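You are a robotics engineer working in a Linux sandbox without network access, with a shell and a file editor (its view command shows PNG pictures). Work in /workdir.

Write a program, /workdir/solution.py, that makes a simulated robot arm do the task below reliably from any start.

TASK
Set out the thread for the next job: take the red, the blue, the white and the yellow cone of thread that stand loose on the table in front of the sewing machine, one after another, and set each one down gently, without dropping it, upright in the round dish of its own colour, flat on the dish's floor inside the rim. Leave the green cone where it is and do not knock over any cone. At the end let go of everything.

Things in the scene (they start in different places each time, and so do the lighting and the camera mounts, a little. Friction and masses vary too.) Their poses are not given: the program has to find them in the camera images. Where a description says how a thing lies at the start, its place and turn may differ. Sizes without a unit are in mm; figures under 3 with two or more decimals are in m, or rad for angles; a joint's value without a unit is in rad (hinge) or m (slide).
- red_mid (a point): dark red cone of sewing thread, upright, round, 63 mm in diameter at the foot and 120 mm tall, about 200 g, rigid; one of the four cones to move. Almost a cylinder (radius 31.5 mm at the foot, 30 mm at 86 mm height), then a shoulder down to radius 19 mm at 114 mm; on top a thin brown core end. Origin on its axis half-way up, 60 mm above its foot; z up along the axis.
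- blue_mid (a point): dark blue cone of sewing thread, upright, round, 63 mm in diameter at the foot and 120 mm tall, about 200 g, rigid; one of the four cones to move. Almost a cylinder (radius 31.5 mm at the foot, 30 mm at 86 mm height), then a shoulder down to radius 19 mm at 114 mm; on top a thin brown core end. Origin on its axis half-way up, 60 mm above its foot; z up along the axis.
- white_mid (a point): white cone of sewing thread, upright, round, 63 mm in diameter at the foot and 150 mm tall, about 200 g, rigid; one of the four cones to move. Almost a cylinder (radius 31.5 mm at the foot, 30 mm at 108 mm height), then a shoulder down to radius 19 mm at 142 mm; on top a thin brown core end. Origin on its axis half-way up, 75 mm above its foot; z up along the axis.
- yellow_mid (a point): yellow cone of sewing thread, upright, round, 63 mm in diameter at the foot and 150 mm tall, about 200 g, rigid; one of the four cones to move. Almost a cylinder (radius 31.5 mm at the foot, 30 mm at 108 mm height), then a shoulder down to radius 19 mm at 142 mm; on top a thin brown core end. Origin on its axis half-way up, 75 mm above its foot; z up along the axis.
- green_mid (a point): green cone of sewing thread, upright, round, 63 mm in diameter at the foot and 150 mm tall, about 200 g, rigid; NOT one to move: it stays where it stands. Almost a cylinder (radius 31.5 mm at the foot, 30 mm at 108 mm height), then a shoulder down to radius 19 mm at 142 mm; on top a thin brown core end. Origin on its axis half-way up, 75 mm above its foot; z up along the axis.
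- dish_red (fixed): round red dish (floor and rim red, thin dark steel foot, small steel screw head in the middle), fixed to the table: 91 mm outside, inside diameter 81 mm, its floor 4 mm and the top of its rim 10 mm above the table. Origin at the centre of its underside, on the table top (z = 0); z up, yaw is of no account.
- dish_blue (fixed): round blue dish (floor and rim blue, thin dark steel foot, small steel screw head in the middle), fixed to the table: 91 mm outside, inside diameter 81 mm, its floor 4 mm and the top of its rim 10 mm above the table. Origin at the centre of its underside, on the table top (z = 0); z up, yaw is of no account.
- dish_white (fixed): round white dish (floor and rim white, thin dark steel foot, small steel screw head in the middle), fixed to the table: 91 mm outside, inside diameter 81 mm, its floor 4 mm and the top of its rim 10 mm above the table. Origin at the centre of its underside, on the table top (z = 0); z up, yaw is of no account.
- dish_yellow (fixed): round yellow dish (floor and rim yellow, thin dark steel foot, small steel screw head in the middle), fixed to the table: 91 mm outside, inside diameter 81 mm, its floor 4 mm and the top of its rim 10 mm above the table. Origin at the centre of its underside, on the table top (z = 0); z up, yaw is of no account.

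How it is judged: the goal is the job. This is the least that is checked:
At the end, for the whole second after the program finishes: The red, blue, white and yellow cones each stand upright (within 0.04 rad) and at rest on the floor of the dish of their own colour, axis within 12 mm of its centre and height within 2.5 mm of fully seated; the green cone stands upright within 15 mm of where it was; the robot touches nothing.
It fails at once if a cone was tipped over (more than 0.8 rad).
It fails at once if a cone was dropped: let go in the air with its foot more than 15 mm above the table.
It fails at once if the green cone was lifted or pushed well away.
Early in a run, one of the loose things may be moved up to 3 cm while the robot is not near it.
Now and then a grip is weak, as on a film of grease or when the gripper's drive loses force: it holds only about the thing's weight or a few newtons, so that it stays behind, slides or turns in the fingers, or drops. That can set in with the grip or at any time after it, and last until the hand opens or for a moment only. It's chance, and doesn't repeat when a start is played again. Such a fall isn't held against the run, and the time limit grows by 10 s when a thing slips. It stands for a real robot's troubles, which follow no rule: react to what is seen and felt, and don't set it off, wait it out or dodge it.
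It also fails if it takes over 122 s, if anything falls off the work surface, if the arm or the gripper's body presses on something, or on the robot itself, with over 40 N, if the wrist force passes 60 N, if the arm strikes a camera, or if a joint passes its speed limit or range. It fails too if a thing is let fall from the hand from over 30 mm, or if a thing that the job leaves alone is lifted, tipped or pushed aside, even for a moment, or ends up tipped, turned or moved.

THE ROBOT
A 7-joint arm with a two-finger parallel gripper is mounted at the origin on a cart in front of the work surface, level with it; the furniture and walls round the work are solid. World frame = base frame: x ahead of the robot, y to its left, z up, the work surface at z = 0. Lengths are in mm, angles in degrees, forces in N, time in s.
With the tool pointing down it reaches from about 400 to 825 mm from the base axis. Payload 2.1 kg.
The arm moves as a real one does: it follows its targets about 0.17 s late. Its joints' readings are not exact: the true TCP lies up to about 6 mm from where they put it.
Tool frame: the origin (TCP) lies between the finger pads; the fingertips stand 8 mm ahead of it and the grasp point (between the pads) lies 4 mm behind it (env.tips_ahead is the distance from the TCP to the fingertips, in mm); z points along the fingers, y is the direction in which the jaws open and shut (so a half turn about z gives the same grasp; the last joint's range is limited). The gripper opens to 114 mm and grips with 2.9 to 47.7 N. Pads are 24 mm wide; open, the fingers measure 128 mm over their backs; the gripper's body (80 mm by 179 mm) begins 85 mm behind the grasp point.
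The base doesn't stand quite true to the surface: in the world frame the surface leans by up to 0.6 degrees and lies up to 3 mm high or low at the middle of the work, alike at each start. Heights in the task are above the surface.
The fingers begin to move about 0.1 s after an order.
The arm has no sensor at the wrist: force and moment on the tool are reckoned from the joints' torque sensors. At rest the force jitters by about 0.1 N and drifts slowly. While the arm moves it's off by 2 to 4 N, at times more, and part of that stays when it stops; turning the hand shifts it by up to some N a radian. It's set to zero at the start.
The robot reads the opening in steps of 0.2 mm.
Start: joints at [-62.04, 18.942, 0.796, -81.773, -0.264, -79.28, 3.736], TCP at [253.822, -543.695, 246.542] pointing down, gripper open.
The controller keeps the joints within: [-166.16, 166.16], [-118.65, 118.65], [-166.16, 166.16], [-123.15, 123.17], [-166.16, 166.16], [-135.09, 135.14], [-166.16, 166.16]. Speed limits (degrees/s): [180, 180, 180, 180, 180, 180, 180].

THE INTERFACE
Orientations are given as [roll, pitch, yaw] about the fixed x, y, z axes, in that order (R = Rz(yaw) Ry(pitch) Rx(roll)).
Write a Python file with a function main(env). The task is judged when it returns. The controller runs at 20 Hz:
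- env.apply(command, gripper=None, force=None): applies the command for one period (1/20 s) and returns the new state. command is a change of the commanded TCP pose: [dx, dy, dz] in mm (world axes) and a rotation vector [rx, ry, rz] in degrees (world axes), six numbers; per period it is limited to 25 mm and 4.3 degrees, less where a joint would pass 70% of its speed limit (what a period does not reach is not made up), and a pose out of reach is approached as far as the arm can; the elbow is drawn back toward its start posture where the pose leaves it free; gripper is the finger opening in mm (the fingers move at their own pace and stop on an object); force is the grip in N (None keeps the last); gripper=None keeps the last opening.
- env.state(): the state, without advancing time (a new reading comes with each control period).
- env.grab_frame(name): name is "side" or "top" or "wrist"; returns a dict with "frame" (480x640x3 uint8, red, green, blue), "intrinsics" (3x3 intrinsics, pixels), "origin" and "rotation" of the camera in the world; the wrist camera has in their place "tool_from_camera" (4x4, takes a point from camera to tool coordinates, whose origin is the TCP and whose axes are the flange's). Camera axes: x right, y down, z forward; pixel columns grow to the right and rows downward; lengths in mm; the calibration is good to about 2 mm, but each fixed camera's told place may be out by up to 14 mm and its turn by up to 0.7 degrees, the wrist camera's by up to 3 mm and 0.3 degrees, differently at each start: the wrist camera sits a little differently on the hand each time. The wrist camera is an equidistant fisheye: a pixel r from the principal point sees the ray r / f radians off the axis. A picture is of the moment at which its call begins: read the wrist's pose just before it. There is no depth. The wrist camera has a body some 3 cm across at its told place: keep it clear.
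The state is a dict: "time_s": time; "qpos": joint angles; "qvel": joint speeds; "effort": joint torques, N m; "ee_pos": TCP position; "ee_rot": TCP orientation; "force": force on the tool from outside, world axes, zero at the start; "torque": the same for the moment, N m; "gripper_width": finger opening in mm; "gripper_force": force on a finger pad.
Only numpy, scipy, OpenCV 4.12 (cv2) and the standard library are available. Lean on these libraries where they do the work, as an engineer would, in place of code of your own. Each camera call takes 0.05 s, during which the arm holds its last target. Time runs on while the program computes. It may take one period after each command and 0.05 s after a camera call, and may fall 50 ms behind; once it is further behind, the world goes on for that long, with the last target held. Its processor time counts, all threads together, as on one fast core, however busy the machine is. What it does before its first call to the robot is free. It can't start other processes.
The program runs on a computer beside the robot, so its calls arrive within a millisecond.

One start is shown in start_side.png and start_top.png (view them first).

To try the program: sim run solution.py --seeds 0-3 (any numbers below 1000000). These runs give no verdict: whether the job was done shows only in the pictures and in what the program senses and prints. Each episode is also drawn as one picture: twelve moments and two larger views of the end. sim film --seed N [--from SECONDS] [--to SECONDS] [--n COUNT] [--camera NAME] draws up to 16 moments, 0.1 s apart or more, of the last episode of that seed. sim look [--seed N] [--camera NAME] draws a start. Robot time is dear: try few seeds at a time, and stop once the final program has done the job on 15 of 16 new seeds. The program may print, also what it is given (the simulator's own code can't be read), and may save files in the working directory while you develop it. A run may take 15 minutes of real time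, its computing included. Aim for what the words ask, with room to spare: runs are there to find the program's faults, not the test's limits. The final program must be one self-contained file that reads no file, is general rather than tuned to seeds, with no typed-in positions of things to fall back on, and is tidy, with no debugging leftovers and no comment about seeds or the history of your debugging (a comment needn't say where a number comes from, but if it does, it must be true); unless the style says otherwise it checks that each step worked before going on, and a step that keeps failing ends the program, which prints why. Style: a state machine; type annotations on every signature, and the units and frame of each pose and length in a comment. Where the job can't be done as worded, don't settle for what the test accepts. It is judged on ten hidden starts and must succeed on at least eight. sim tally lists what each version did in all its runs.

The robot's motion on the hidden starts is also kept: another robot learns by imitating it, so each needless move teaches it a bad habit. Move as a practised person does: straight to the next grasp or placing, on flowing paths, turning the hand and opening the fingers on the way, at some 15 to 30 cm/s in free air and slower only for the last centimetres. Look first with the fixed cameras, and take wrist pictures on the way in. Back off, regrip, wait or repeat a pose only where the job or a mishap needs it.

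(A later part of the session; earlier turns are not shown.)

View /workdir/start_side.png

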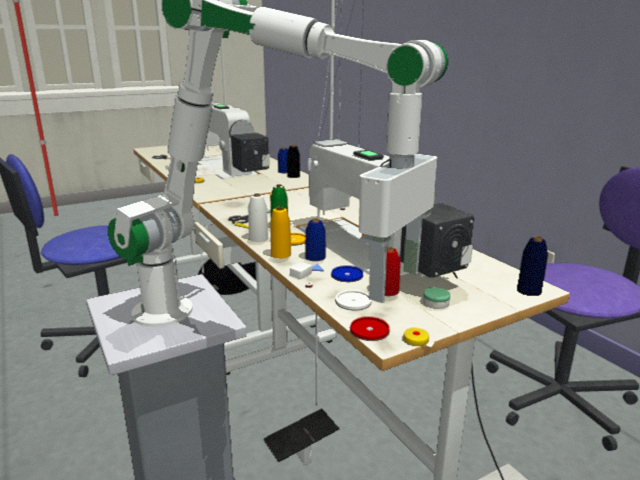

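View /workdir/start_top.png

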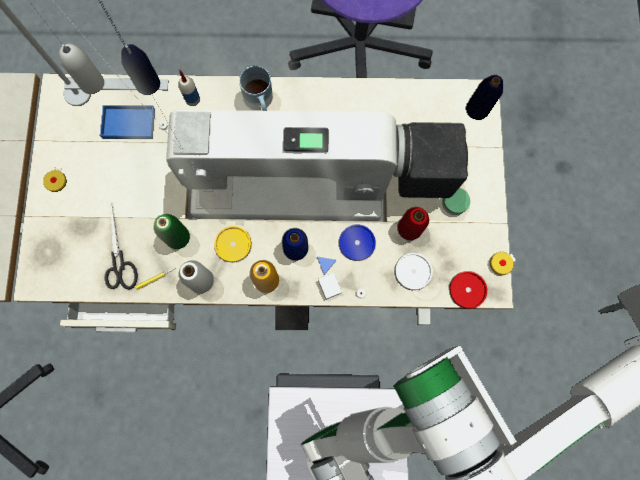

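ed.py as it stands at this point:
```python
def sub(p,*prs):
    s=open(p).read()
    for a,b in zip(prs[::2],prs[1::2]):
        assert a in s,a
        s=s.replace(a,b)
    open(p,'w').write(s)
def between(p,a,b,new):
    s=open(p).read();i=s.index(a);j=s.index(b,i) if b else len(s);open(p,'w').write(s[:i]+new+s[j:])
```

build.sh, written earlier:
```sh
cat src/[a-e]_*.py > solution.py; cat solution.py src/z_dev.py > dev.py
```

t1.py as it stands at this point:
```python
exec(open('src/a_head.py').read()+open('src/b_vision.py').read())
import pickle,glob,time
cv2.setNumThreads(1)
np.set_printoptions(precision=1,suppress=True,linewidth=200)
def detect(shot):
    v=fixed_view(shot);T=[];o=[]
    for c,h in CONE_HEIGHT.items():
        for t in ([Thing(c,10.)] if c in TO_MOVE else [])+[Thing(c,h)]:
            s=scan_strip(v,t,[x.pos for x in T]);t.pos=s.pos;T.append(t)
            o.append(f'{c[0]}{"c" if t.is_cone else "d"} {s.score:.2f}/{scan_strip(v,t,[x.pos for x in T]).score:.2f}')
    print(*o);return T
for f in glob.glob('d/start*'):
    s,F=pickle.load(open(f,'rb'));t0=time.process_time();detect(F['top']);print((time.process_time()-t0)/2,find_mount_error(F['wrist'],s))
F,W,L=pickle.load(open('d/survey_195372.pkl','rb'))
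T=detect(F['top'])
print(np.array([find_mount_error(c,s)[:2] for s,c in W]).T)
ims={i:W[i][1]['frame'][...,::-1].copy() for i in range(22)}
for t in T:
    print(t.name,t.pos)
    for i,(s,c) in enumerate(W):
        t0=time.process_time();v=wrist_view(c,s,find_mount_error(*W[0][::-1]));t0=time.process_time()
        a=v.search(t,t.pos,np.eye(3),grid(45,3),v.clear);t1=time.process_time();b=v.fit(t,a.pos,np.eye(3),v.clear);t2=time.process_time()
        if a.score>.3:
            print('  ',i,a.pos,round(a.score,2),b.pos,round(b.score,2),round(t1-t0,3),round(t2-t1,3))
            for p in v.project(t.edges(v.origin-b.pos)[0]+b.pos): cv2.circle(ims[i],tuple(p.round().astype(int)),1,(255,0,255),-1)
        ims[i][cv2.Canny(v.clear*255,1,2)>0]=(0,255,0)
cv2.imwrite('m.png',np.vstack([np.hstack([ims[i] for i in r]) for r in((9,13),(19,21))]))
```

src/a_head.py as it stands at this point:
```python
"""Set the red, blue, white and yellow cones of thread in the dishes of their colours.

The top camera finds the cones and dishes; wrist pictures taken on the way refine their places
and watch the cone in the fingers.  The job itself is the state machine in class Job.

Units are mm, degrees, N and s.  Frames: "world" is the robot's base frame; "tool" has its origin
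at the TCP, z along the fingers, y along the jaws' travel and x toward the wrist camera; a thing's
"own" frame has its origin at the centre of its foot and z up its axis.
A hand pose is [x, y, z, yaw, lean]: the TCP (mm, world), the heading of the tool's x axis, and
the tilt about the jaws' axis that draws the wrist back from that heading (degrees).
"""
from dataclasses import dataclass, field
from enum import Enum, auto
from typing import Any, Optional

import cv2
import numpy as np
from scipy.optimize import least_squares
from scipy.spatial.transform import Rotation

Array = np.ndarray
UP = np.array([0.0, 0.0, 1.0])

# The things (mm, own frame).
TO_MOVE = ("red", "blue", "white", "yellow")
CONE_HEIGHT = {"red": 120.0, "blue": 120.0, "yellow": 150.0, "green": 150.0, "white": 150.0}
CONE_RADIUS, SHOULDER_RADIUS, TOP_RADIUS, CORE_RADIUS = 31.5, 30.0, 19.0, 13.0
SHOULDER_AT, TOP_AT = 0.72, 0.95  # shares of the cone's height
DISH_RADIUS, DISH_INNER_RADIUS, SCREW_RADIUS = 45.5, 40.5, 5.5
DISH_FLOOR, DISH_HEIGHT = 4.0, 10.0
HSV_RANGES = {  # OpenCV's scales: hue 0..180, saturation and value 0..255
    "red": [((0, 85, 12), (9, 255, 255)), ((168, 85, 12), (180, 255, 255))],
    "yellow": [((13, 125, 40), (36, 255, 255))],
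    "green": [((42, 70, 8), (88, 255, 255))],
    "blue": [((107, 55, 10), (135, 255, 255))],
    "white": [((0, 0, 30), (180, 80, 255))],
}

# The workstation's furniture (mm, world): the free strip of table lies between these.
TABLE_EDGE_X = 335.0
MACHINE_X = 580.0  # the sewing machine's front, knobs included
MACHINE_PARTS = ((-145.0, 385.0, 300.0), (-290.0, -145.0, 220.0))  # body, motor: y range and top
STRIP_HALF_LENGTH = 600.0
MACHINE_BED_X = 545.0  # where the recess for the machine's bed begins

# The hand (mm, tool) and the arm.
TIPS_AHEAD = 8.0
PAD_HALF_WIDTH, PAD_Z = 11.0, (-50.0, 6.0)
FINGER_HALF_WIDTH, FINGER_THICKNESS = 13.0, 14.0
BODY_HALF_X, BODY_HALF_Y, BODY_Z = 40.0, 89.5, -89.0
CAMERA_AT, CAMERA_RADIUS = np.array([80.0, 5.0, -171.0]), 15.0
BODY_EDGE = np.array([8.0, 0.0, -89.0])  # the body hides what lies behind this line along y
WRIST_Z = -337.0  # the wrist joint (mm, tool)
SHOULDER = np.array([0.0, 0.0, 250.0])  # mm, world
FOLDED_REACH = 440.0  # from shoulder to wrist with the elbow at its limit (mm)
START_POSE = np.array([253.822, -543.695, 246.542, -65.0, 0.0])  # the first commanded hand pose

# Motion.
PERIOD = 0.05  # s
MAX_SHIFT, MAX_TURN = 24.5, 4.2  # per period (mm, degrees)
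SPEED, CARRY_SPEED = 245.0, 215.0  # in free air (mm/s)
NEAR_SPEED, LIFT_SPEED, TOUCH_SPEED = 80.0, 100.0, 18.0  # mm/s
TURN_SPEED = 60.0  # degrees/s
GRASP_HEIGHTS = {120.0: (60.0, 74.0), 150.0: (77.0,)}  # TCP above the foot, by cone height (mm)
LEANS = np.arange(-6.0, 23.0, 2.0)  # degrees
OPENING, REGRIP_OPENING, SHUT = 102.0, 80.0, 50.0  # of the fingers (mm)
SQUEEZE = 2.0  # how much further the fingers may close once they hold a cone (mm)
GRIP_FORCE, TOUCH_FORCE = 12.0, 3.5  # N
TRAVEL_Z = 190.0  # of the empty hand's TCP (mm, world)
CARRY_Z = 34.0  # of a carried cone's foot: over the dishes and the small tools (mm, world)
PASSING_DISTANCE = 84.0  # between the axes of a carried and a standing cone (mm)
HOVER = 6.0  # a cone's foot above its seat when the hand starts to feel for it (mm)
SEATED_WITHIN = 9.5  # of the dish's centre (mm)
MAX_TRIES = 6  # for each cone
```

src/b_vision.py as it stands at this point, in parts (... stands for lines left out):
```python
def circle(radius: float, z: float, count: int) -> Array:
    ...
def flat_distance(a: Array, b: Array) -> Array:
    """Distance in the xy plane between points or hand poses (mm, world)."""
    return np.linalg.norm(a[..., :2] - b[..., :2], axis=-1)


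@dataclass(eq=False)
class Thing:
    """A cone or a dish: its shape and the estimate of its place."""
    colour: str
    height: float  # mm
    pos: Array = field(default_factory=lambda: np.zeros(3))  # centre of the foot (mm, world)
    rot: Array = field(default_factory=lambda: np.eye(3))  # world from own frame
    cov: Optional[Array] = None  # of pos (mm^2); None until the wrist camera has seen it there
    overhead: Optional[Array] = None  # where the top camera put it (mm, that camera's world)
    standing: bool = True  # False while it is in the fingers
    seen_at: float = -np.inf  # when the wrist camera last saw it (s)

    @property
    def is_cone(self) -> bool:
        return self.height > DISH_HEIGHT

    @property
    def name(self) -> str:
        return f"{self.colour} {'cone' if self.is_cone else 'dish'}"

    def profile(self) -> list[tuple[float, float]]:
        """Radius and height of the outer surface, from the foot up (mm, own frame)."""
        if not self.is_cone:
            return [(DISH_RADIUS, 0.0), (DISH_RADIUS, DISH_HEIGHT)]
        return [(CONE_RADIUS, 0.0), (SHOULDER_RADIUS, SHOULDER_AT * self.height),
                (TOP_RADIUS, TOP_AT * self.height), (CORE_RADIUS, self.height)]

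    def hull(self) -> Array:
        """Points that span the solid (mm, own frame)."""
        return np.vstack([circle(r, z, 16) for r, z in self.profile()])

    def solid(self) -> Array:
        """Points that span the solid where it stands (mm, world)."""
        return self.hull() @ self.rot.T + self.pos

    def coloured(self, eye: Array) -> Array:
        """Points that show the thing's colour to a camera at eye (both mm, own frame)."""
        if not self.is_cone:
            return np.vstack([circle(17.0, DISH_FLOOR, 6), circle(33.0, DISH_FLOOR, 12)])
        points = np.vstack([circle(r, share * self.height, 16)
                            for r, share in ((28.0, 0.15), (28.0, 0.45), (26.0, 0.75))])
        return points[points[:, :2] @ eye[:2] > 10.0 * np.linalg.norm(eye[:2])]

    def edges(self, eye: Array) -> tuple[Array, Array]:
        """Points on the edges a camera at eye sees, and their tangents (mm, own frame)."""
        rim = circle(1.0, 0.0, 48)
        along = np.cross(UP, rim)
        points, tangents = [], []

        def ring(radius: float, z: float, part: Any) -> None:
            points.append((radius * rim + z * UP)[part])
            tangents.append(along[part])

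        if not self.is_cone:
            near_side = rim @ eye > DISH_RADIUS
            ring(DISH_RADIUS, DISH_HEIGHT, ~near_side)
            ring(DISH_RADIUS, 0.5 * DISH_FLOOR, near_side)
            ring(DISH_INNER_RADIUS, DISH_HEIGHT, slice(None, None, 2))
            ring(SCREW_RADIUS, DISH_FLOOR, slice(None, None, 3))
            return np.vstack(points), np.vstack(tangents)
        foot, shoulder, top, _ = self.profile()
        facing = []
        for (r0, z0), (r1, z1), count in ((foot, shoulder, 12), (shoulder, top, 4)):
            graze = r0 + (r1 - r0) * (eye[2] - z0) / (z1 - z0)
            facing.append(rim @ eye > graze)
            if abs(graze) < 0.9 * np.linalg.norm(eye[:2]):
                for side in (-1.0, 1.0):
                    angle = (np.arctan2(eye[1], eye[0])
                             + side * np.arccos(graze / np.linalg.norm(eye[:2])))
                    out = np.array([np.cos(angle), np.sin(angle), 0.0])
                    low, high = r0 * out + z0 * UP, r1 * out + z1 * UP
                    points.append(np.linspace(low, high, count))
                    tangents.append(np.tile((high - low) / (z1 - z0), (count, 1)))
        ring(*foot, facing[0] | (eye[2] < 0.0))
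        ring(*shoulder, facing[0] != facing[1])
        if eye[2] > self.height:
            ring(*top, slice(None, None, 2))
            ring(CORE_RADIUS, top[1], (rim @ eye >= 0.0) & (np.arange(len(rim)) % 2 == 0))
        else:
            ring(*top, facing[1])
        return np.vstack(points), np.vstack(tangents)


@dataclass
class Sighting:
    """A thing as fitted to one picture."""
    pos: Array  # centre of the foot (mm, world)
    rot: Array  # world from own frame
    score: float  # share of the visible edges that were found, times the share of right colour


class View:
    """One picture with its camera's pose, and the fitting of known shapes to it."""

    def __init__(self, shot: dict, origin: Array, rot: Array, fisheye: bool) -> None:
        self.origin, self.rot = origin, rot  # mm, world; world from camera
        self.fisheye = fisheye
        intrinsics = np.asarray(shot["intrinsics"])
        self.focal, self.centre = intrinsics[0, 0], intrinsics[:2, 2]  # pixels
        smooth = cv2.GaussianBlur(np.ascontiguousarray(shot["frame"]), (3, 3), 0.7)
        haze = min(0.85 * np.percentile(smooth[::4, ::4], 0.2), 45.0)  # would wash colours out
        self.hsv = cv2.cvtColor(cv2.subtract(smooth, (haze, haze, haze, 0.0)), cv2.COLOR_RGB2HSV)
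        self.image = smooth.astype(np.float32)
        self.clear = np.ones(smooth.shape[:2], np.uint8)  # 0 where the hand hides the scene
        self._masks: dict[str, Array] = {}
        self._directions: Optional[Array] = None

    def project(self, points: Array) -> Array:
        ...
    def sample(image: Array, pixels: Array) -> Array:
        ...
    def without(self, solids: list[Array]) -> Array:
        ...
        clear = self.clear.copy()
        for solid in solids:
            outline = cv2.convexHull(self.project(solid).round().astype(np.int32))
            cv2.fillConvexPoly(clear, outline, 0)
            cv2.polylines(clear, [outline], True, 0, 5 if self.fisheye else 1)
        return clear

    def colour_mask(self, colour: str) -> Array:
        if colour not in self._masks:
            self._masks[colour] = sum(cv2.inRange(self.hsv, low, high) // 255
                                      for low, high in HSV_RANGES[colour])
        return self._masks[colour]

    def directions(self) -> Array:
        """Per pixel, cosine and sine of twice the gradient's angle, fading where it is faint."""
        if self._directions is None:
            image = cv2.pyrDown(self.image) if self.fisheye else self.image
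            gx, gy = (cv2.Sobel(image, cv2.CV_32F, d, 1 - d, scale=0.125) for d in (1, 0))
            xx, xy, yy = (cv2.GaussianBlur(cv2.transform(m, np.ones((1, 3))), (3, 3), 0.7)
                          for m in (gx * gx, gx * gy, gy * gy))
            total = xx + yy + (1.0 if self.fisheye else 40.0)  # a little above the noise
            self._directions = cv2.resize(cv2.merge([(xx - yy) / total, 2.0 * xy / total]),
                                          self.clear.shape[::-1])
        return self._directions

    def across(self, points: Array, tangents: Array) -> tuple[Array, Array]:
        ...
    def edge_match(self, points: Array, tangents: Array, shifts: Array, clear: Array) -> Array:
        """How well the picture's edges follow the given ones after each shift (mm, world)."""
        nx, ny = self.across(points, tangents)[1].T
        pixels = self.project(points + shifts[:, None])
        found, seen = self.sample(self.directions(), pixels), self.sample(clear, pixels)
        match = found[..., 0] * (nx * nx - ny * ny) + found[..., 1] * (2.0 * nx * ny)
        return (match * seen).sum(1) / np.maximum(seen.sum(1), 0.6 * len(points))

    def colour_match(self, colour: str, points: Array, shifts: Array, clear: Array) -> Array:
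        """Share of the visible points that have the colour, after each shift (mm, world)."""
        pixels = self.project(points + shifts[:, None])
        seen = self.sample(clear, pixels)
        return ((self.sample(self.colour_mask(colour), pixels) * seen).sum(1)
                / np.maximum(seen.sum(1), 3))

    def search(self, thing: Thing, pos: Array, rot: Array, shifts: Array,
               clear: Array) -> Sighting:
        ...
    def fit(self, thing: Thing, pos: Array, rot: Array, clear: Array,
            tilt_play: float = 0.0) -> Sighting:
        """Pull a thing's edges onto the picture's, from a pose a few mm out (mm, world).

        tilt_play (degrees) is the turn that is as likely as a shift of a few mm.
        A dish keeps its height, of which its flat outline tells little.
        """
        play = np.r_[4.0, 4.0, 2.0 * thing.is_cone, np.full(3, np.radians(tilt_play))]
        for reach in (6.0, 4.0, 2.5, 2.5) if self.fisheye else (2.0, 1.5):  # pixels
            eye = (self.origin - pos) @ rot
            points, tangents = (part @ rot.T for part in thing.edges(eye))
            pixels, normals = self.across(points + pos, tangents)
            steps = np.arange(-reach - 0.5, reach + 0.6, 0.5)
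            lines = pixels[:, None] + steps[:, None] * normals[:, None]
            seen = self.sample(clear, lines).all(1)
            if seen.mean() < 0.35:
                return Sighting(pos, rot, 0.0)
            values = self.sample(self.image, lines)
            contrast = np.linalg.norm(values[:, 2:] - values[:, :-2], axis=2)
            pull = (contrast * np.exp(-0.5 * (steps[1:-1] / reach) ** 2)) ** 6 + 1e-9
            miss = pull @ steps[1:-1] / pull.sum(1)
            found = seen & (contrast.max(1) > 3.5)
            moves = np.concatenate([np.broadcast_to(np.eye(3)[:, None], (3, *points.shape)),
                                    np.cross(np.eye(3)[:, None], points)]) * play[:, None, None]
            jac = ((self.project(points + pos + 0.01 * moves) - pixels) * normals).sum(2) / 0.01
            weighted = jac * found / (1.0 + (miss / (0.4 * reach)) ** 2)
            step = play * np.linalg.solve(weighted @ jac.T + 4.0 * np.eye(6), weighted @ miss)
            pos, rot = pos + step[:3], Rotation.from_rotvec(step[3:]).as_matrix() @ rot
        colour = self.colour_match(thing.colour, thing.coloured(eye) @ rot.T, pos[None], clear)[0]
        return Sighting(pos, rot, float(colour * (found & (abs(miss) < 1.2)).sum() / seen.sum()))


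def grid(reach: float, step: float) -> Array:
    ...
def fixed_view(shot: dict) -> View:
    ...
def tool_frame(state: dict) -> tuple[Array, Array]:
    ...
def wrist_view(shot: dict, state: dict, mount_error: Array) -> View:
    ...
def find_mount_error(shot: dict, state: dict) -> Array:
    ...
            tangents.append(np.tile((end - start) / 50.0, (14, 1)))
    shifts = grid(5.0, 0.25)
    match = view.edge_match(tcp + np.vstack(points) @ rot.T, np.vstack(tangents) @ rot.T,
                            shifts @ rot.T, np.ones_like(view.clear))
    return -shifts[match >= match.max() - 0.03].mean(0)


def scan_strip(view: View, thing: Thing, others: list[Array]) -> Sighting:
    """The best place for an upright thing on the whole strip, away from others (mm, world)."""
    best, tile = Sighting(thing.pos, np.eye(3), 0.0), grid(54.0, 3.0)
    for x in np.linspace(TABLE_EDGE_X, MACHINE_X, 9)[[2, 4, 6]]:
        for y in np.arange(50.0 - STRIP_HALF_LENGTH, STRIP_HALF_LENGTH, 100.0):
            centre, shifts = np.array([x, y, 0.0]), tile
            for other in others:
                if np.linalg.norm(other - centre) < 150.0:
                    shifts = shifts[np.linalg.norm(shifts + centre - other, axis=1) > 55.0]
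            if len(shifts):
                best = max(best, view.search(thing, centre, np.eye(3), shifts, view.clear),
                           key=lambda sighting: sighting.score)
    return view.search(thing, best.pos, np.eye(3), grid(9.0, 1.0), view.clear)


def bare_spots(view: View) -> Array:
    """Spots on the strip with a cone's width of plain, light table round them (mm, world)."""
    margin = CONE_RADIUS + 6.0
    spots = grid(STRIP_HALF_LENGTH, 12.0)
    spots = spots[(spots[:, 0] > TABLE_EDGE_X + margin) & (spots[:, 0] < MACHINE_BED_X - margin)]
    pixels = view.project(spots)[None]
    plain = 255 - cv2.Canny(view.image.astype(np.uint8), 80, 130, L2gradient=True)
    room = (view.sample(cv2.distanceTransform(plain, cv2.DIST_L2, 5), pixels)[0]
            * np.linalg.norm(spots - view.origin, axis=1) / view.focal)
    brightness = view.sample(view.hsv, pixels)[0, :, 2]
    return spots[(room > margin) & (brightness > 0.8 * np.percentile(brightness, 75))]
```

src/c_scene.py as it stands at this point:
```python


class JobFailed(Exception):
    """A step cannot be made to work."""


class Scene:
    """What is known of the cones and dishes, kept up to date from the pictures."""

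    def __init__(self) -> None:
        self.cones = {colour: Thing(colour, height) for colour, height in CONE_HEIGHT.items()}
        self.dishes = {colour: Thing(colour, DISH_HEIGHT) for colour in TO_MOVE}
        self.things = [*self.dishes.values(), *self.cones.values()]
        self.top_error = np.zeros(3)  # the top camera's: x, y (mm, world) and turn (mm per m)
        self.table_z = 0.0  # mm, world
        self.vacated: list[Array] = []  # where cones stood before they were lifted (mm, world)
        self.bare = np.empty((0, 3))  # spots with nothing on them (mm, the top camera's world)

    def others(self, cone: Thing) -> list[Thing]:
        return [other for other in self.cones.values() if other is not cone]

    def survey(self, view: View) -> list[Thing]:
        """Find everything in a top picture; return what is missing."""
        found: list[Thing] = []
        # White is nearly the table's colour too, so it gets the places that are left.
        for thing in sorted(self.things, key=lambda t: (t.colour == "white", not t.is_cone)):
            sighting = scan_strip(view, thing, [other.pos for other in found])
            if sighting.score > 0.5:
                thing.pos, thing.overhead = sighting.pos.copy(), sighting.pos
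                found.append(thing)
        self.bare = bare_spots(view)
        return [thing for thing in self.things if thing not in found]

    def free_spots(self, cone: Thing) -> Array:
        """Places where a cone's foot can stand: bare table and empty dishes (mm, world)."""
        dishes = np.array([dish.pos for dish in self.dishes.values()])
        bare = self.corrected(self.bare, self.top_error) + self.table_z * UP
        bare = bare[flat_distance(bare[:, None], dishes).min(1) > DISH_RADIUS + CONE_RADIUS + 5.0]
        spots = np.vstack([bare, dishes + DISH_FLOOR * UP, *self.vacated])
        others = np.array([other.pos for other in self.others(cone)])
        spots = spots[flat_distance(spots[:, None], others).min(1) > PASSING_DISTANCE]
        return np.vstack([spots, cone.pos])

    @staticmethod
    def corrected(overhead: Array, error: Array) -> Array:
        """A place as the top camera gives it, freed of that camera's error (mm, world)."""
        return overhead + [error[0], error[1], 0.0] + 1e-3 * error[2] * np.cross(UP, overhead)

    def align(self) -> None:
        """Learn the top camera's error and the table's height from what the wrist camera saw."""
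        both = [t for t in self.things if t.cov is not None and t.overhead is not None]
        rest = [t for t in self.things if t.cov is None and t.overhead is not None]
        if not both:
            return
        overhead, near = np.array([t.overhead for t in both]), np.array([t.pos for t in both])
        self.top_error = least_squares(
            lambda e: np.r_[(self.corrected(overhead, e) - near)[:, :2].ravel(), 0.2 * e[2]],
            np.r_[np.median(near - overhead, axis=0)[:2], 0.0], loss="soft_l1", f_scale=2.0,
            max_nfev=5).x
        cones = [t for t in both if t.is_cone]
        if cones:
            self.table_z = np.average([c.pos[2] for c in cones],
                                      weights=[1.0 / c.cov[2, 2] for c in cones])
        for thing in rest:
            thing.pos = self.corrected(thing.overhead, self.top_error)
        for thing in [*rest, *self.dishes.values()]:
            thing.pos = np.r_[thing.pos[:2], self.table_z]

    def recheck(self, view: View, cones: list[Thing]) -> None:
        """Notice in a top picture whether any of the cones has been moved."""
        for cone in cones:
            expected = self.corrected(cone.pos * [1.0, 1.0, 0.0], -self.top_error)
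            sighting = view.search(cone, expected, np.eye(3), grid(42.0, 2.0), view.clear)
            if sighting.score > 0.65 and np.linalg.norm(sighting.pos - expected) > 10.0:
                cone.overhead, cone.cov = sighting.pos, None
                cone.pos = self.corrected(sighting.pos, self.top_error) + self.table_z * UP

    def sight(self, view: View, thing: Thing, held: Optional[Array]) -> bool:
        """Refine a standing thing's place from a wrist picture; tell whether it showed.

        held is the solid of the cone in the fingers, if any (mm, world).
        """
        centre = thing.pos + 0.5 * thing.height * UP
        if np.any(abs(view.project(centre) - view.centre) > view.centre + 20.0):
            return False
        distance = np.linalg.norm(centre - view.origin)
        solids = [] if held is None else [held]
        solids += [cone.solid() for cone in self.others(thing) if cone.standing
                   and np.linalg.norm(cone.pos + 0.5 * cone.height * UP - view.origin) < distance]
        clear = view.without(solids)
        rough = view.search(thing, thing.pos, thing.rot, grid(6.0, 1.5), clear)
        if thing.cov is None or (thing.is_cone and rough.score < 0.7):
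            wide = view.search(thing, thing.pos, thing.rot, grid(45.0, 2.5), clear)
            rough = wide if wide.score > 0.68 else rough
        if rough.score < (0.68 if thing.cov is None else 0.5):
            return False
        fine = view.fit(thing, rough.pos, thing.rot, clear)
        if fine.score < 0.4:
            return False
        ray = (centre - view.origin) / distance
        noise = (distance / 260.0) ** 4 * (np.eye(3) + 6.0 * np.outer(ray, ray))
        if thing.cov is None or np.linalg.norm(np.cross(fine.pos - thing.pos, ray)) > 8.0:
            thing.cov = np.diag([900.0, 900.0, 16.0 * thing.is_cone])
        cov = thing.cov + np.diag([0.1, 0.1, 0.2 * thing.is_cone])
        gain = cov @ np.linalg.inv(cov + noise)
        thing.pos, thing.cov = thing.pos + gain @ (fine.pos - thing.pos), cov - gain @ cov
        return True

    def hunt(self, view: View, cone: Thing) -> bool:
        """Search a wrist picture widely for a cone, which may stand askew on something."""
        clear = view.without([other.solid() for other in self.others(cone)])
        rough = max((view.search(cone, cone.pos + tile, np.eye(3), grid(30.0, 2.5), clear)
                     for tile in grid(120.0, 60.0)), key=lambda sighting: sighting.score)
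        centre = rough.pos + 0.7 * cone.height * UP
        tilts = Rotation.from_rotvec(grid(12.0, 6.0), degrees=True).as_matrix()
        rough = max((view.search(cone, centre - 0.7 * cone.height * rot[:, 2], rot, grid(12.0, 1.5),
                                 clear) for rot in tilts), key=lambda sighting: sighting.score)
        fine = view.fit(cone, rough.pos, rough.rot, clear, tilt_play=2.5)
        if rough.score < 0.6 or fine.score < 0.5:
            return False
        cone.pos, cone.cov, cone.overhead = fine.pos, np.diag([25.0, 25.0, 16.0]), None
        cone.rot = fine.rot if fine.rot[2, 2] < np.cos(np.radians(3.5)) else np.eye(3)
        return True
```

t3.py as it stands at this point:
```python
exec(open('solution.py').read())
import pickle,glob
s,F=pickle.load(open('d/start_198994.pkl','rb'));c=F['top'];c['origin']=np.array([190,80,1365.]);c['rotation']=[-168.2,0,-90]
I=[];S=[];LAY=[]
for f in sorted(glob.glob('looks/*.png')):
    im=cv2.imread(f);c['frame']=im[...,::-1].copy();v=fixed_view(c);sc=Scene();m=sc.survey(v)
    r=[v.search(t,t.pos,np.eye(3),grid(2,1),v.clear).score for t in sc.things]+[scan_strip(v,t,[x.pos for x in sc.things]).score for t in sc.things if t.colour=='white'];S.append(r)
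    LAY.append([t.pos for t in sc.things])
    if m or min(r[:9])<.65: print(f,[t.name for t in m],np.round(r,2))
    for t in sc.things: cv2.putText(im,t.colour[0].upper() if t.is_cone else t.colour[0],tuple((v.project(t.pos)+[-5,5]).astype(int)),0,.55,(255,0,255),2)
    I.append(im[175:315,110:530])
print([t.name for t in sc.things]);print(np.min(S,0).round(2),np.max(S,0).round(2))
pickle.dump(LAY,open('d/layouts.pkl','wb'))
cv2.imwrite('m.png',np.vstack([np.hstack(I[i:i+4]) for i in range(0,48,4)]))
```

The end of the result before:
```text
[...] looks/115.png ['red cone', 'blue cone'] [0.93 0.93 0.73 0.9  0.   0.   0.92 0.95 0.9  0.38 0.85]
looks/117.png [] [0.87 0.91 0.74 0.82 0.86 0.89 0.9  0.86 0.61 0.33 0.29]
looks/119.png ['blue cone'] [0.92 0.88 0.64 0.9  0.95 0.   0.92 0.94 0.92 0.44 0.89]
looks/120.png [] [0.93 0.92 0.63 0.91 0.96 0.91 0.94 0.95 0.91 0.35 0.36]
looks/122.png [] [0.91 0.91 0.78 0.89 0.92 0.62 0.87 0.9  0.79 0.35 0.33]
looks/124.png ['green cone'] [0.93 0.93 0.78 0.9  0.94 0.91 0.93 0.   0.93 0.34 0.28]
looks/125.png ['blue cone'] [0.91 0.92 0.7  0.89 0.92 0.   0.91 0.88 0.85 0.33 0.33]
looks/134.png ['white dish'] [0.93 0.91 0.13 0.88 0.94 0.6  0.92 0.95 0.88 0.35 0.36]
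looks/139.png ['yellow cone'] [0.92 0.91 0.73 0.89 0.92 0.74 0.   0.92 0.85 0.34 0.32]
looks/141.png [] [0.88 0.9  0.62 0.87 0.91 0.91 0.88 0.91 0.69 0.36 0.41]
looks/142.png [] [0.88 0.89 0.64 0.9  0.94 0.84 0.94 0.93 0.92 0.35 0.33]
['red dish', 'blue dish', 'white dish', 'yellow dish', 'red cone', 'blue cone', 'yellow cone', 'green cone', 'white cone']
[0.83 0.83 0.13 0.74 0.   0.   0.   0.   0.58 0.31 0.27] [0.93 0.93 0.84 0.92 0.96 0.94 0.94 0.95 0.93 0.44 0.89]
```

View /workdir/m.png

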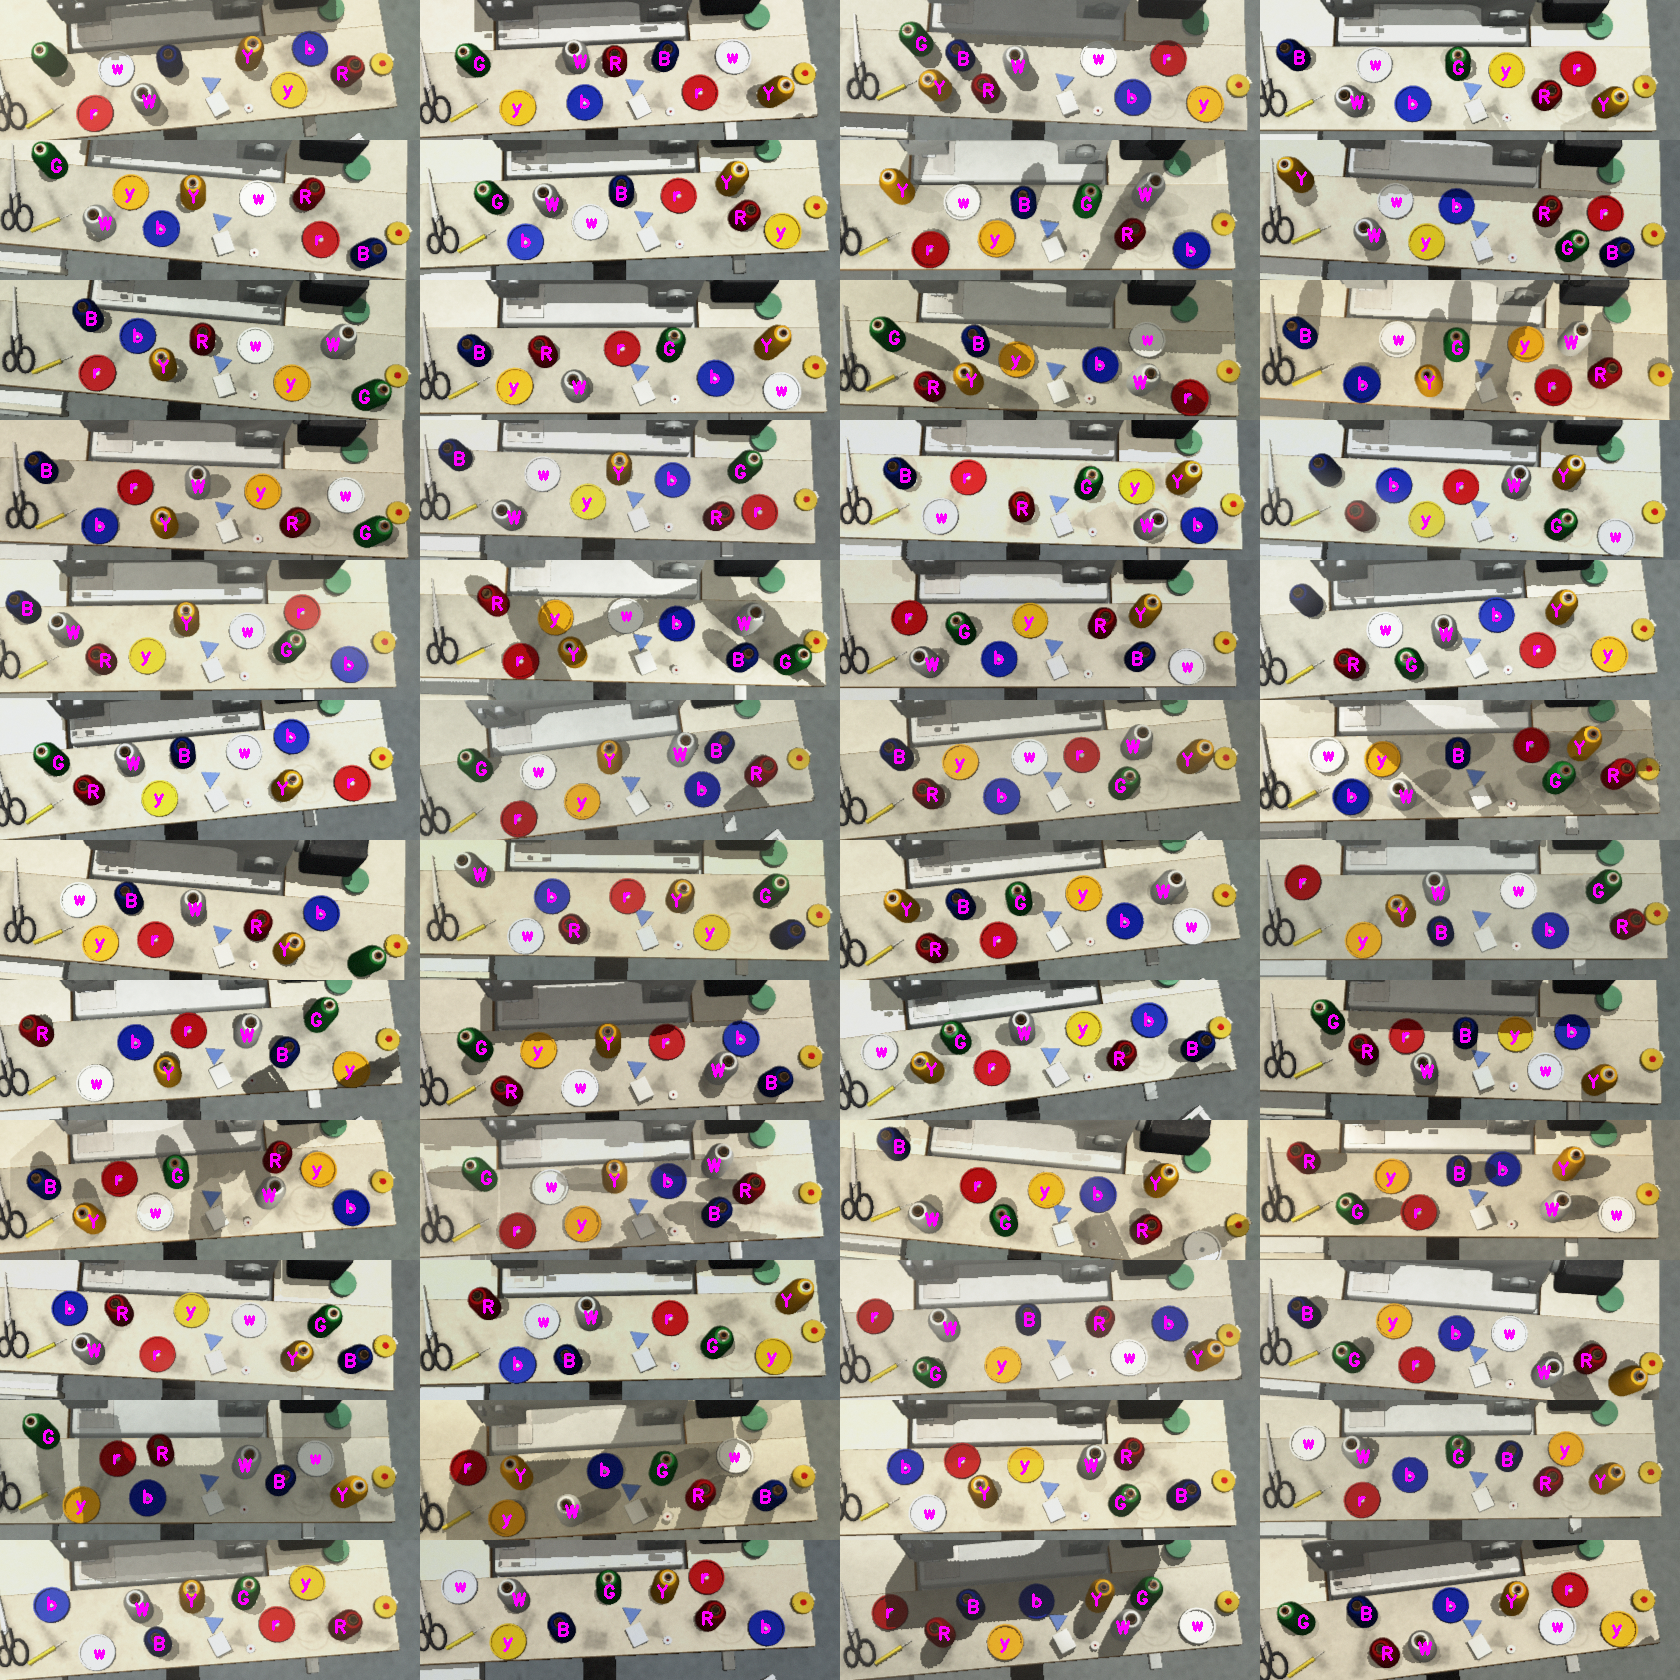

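```bash
cd /workdir; python3 - <<'E'
from ed import *
between('src/a_head.py','HSV_RANGES','\n# The workstation','''HUES = {"red": 358.0, "yellow": 45.0, "green": 122.0, "blue": 234.0}  # degrees
''')
sub('src/a_head.py','import least_squares','import least_squares, linear_sum_assignment')
between('src/b_vision.py','        haze =','        self.image','')
sub('src/b_vision.py','        self._masks: dict[str, Array] = {}\n','','view.sample(view.hsv, pixels)[0, :, 2]','view.sample(view.image, pixels)[0].mean(1)',
'times the share of right colour','less if the colour is wrong')
between('src/b_vision.py','    def colour_mask','    def directions','')
between('src/b_vision.py','    def colour_match','    def fit(','''    def colours(self, points: Array, shifts: Array, clear: Array) -> Array:
        """Hue (degrees) and saturation (0..1) over visible points, after each shift (mm, world)."""
        pixels = self.project(points + shifts[:, None])
        seen = self.sample(clear, pixels)[..., None]
        total = (self.sample(self.image, pixels) * seen).sum(1, keepdims=True)
        return cv2.cvtColor(total, cv2.COLOR_RGB2HSV)[:, 0, :2].T

    def search(self, thing: Thing, pos: Array, rot: Array, shifts: Array,
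               clear: Array) -> Sighting:
        """The best of the places pos + shifts (mm, world) for a thing turned by rot."""
        eye = (self.origin - pos) @ rot
        points, tangents = thing.edges(eye)
        match = self.edge_match(points @ rot.T + pos, tangents @ rot.T, shifts, clear)
        best = np.argsort(-match)[:40]
        score = match[best] * colour_match(
            thing.colour, *self.colours(thing.coloured(eye) @ rot.T + pos, shifts[best], clear))
        return Sighting(pos + shifts[best[score.argmax()]], rot, float(score.max()))

''')
sub('src/b_vision.py','colour = self.colour_match(thing.colour, thing.coloured(eye) @ rot.T, pos[None], clear)[0]','colour = colour_match(thing.colour,\n                              *self.colours(thing.coloured(eye) @ rot.T, pos[None], clear))[0]',
'class View:','''def colour_match(colour: str, hue: Array, saturation: Array) -> Array:
    """From 0 to 1, how well hues and saturations suit a colour; lenient, as glare pales them."""
    if colour == "any":
        return np.ones_like(hue)
    if colour == "white":
        return np.interp(saturation, [0.3, 0.5], [1.0, 0.0])
    faintest = 0.15 if colour == "yellow" else 0.05  # the table itself is yellowish
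    return (np.interp(abs((hue - HUES[colour] + 180.0) % 360.0 - 180.0), [28.0, 60.0], [1.0, 0.0])
            * np.interp(saturation, [faintest, 2.0 * faintest], [0.0, 1.0]))


class View:''')
between('src/b_vision.py','def scan_strip','def bare_spots','''def scan_strip(view: View, height: float) -> list[Sighting]:
    """All places on the strip whose edges suggest an upright thing of that height (mm)."""
    shape, tile = Thing("any", height), grid(48.0, 4.0)
    rough = [view.search(shape, np.array([x, y, 0.0]), np.eye(3), tile, view.clear)
             for x in np.linspace(TABLE_EDGE_X + 45.0, MACHINE_X - 25.0, 3)
             for y in np.arange(-STRIP_HALF_LENGTH + 80.0, STRIP_HALF_LENGTH, 80.0)]
    return [view.search(shape, sighting.pos, np.eye(3), grid(7.0, 1.0), view.clear)
            for sighting in rough if sighting.score > 0.3]


''')
between('src/c_scene.py','        found: list','    def free_spots','''        scans = {height: scan_strip(view, height) for height in {t.height for t in self.things}}
        places: list[Array] = []
        for sighting in sorted(sum(scans.values(), []), key=lambda s: -s.score):
            if all(flat_distance(sighting.pos, place) > 55.0 for place in places):
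                places.append(sighting.pos)
        # Shapes give the places; colours only decide which thing is at which.
        merit, candidates = np.zeros((len(self.things), len(places))), {}
        for row, thing in enumerate(self.things):
            for sighting in scans[thing.height]:
                hue, saturation = view.colours(thing.coloured(view.origin - sighting.pos),
                                               sighting.pos[None], view.clear)[:, 0]
                purity = 1.0 - saturation if thing.colour == "white" else saturation
                value = sighting.score * (0.3 + colour_match(thing.colour, hue, saturation)
                                          * (0.7 + 0.3 * purity))
                column = flat_distance(np.array(places), sighting.pos).argmin()
                if sighting.score > 0.45 and value > merit[row, column]:
                    merit[row, column], candidates[row, column] = value, sighting.pos
        missing = list(self.things)
        for row, column in zip(*linear_sum_assignment(merit, maximize=True)):
            if merit[row, column] > 0.2:
                thing = self.things[row]
                thing.pos = thing.overhead = candidates[row, column]
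                missing.remove(thing)
        self.bare = bare_spots(view)
        return missing

''')
sub('t3.py',"+[scan_strip(v,t,[x.pos for x in sc.things]).score for t in sc.things if t.colour=='white']","+[max([0]+[s.score for s in scan_strip(v,h) if min(flat_distance(s.pos,x.pos) for x in sc.things)>20]) for h in (10,120,150)]+[dt]","m=sc.survey(v)","import time;t0=time.process_time();m=sc.survey(v);dt=time.process_time()-t0")
E
sh build.sh; OMP_NUM_THREADS=1 OPENBLAS_NUM_THREADS=1 python3 t3.py;  P=""; for s in 100 115 119 125 117 141; do P="$P $(sim look --seed $s --camera wrist | awk '{print $2}')"; done; python3 -c "
import cv2,sys,numpy as np
I=[cv2.imread(p) for p in sys.argv[1:]];cv2.imwrite('m2.png',np.vstack([np.hstack(I[:3]),np.hstack(I[3:])]))" $P
```

View /workdir/m.png

View /workdir/m2.png

```text
looks/100.png [] [0.92 0.89 0.7  0.89 0.92 0.57 0.88 0.6  0.93 0.34 0.51 0.47 0.55]
looks/105.png [] [0.93 0.92 0.64 0.91 0.95 0.91 0.92 0.95 0.89 0.34 0.42 0.33 0.59]
looks/107.png [] [0.91 0.9  0.6  0.91 0.92 0.93 0.93 0.94 0.91 0.35 0.4  0.33 0.54]
looks/110.png [] [0.87 0.91 0.68 0.84 0.92 0.89 0.87 0.92 0.58 0.41 0.47 0.42 0.58]
looks/117.png [] [0.87 0.91 0.74 0.83 0.87 0.89 0.9  0.86 0.61 0.35 0.52 0.55 0.58]
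looks/119.png [] [0.92 0.88 0.64 0.9  0.95 0.9  0.92 0.94 0.92 0.35 0.44 0.34 0.56]
looks/120.png [] [0.93 0.92 0.63 0.91 0.96 0.91 0.94 0.95 0.91 0.44 0.39 0.45 0.56]
looks/125.png [] [0.91 0.92 0.7  0.89 0.92 0.65 0.91 0.81 0.85 0.47 0.34 0.41 0.57]
looks/134.png ['white dish'] [0.93 0.91 0.13 0.88 0.94 0.88 0.92 0.95 0.88 0.35 0.42 0.37 0.57]
looks/141.png [] [0.88 0.9  0.62 0.87 0.91 0.91 0.88 0.91 0.69 0.36 0.52 0.5  0.56]
looks/142.png [] [0.88 0.89 0.64 0.9  0.94 0.94 0.94 0.93 0.92 0.35 0.44 0.36 0.59]
['red dish', 'blue dish', 'white dish', 'yellow dish', 'red cone', 'blue cone', 'yellow cone', 'green cone', 'white cone']
[0.83 0.83 0.13 0.74 0.84 0.57 0.86 0.6  0.58 0.32 0.32 0.3  0.54] [0.93 0.93 0.84 0.92 0.96 0.94 0.94 0.95 0.93 0.54 0.55 0.55 0.78]
```

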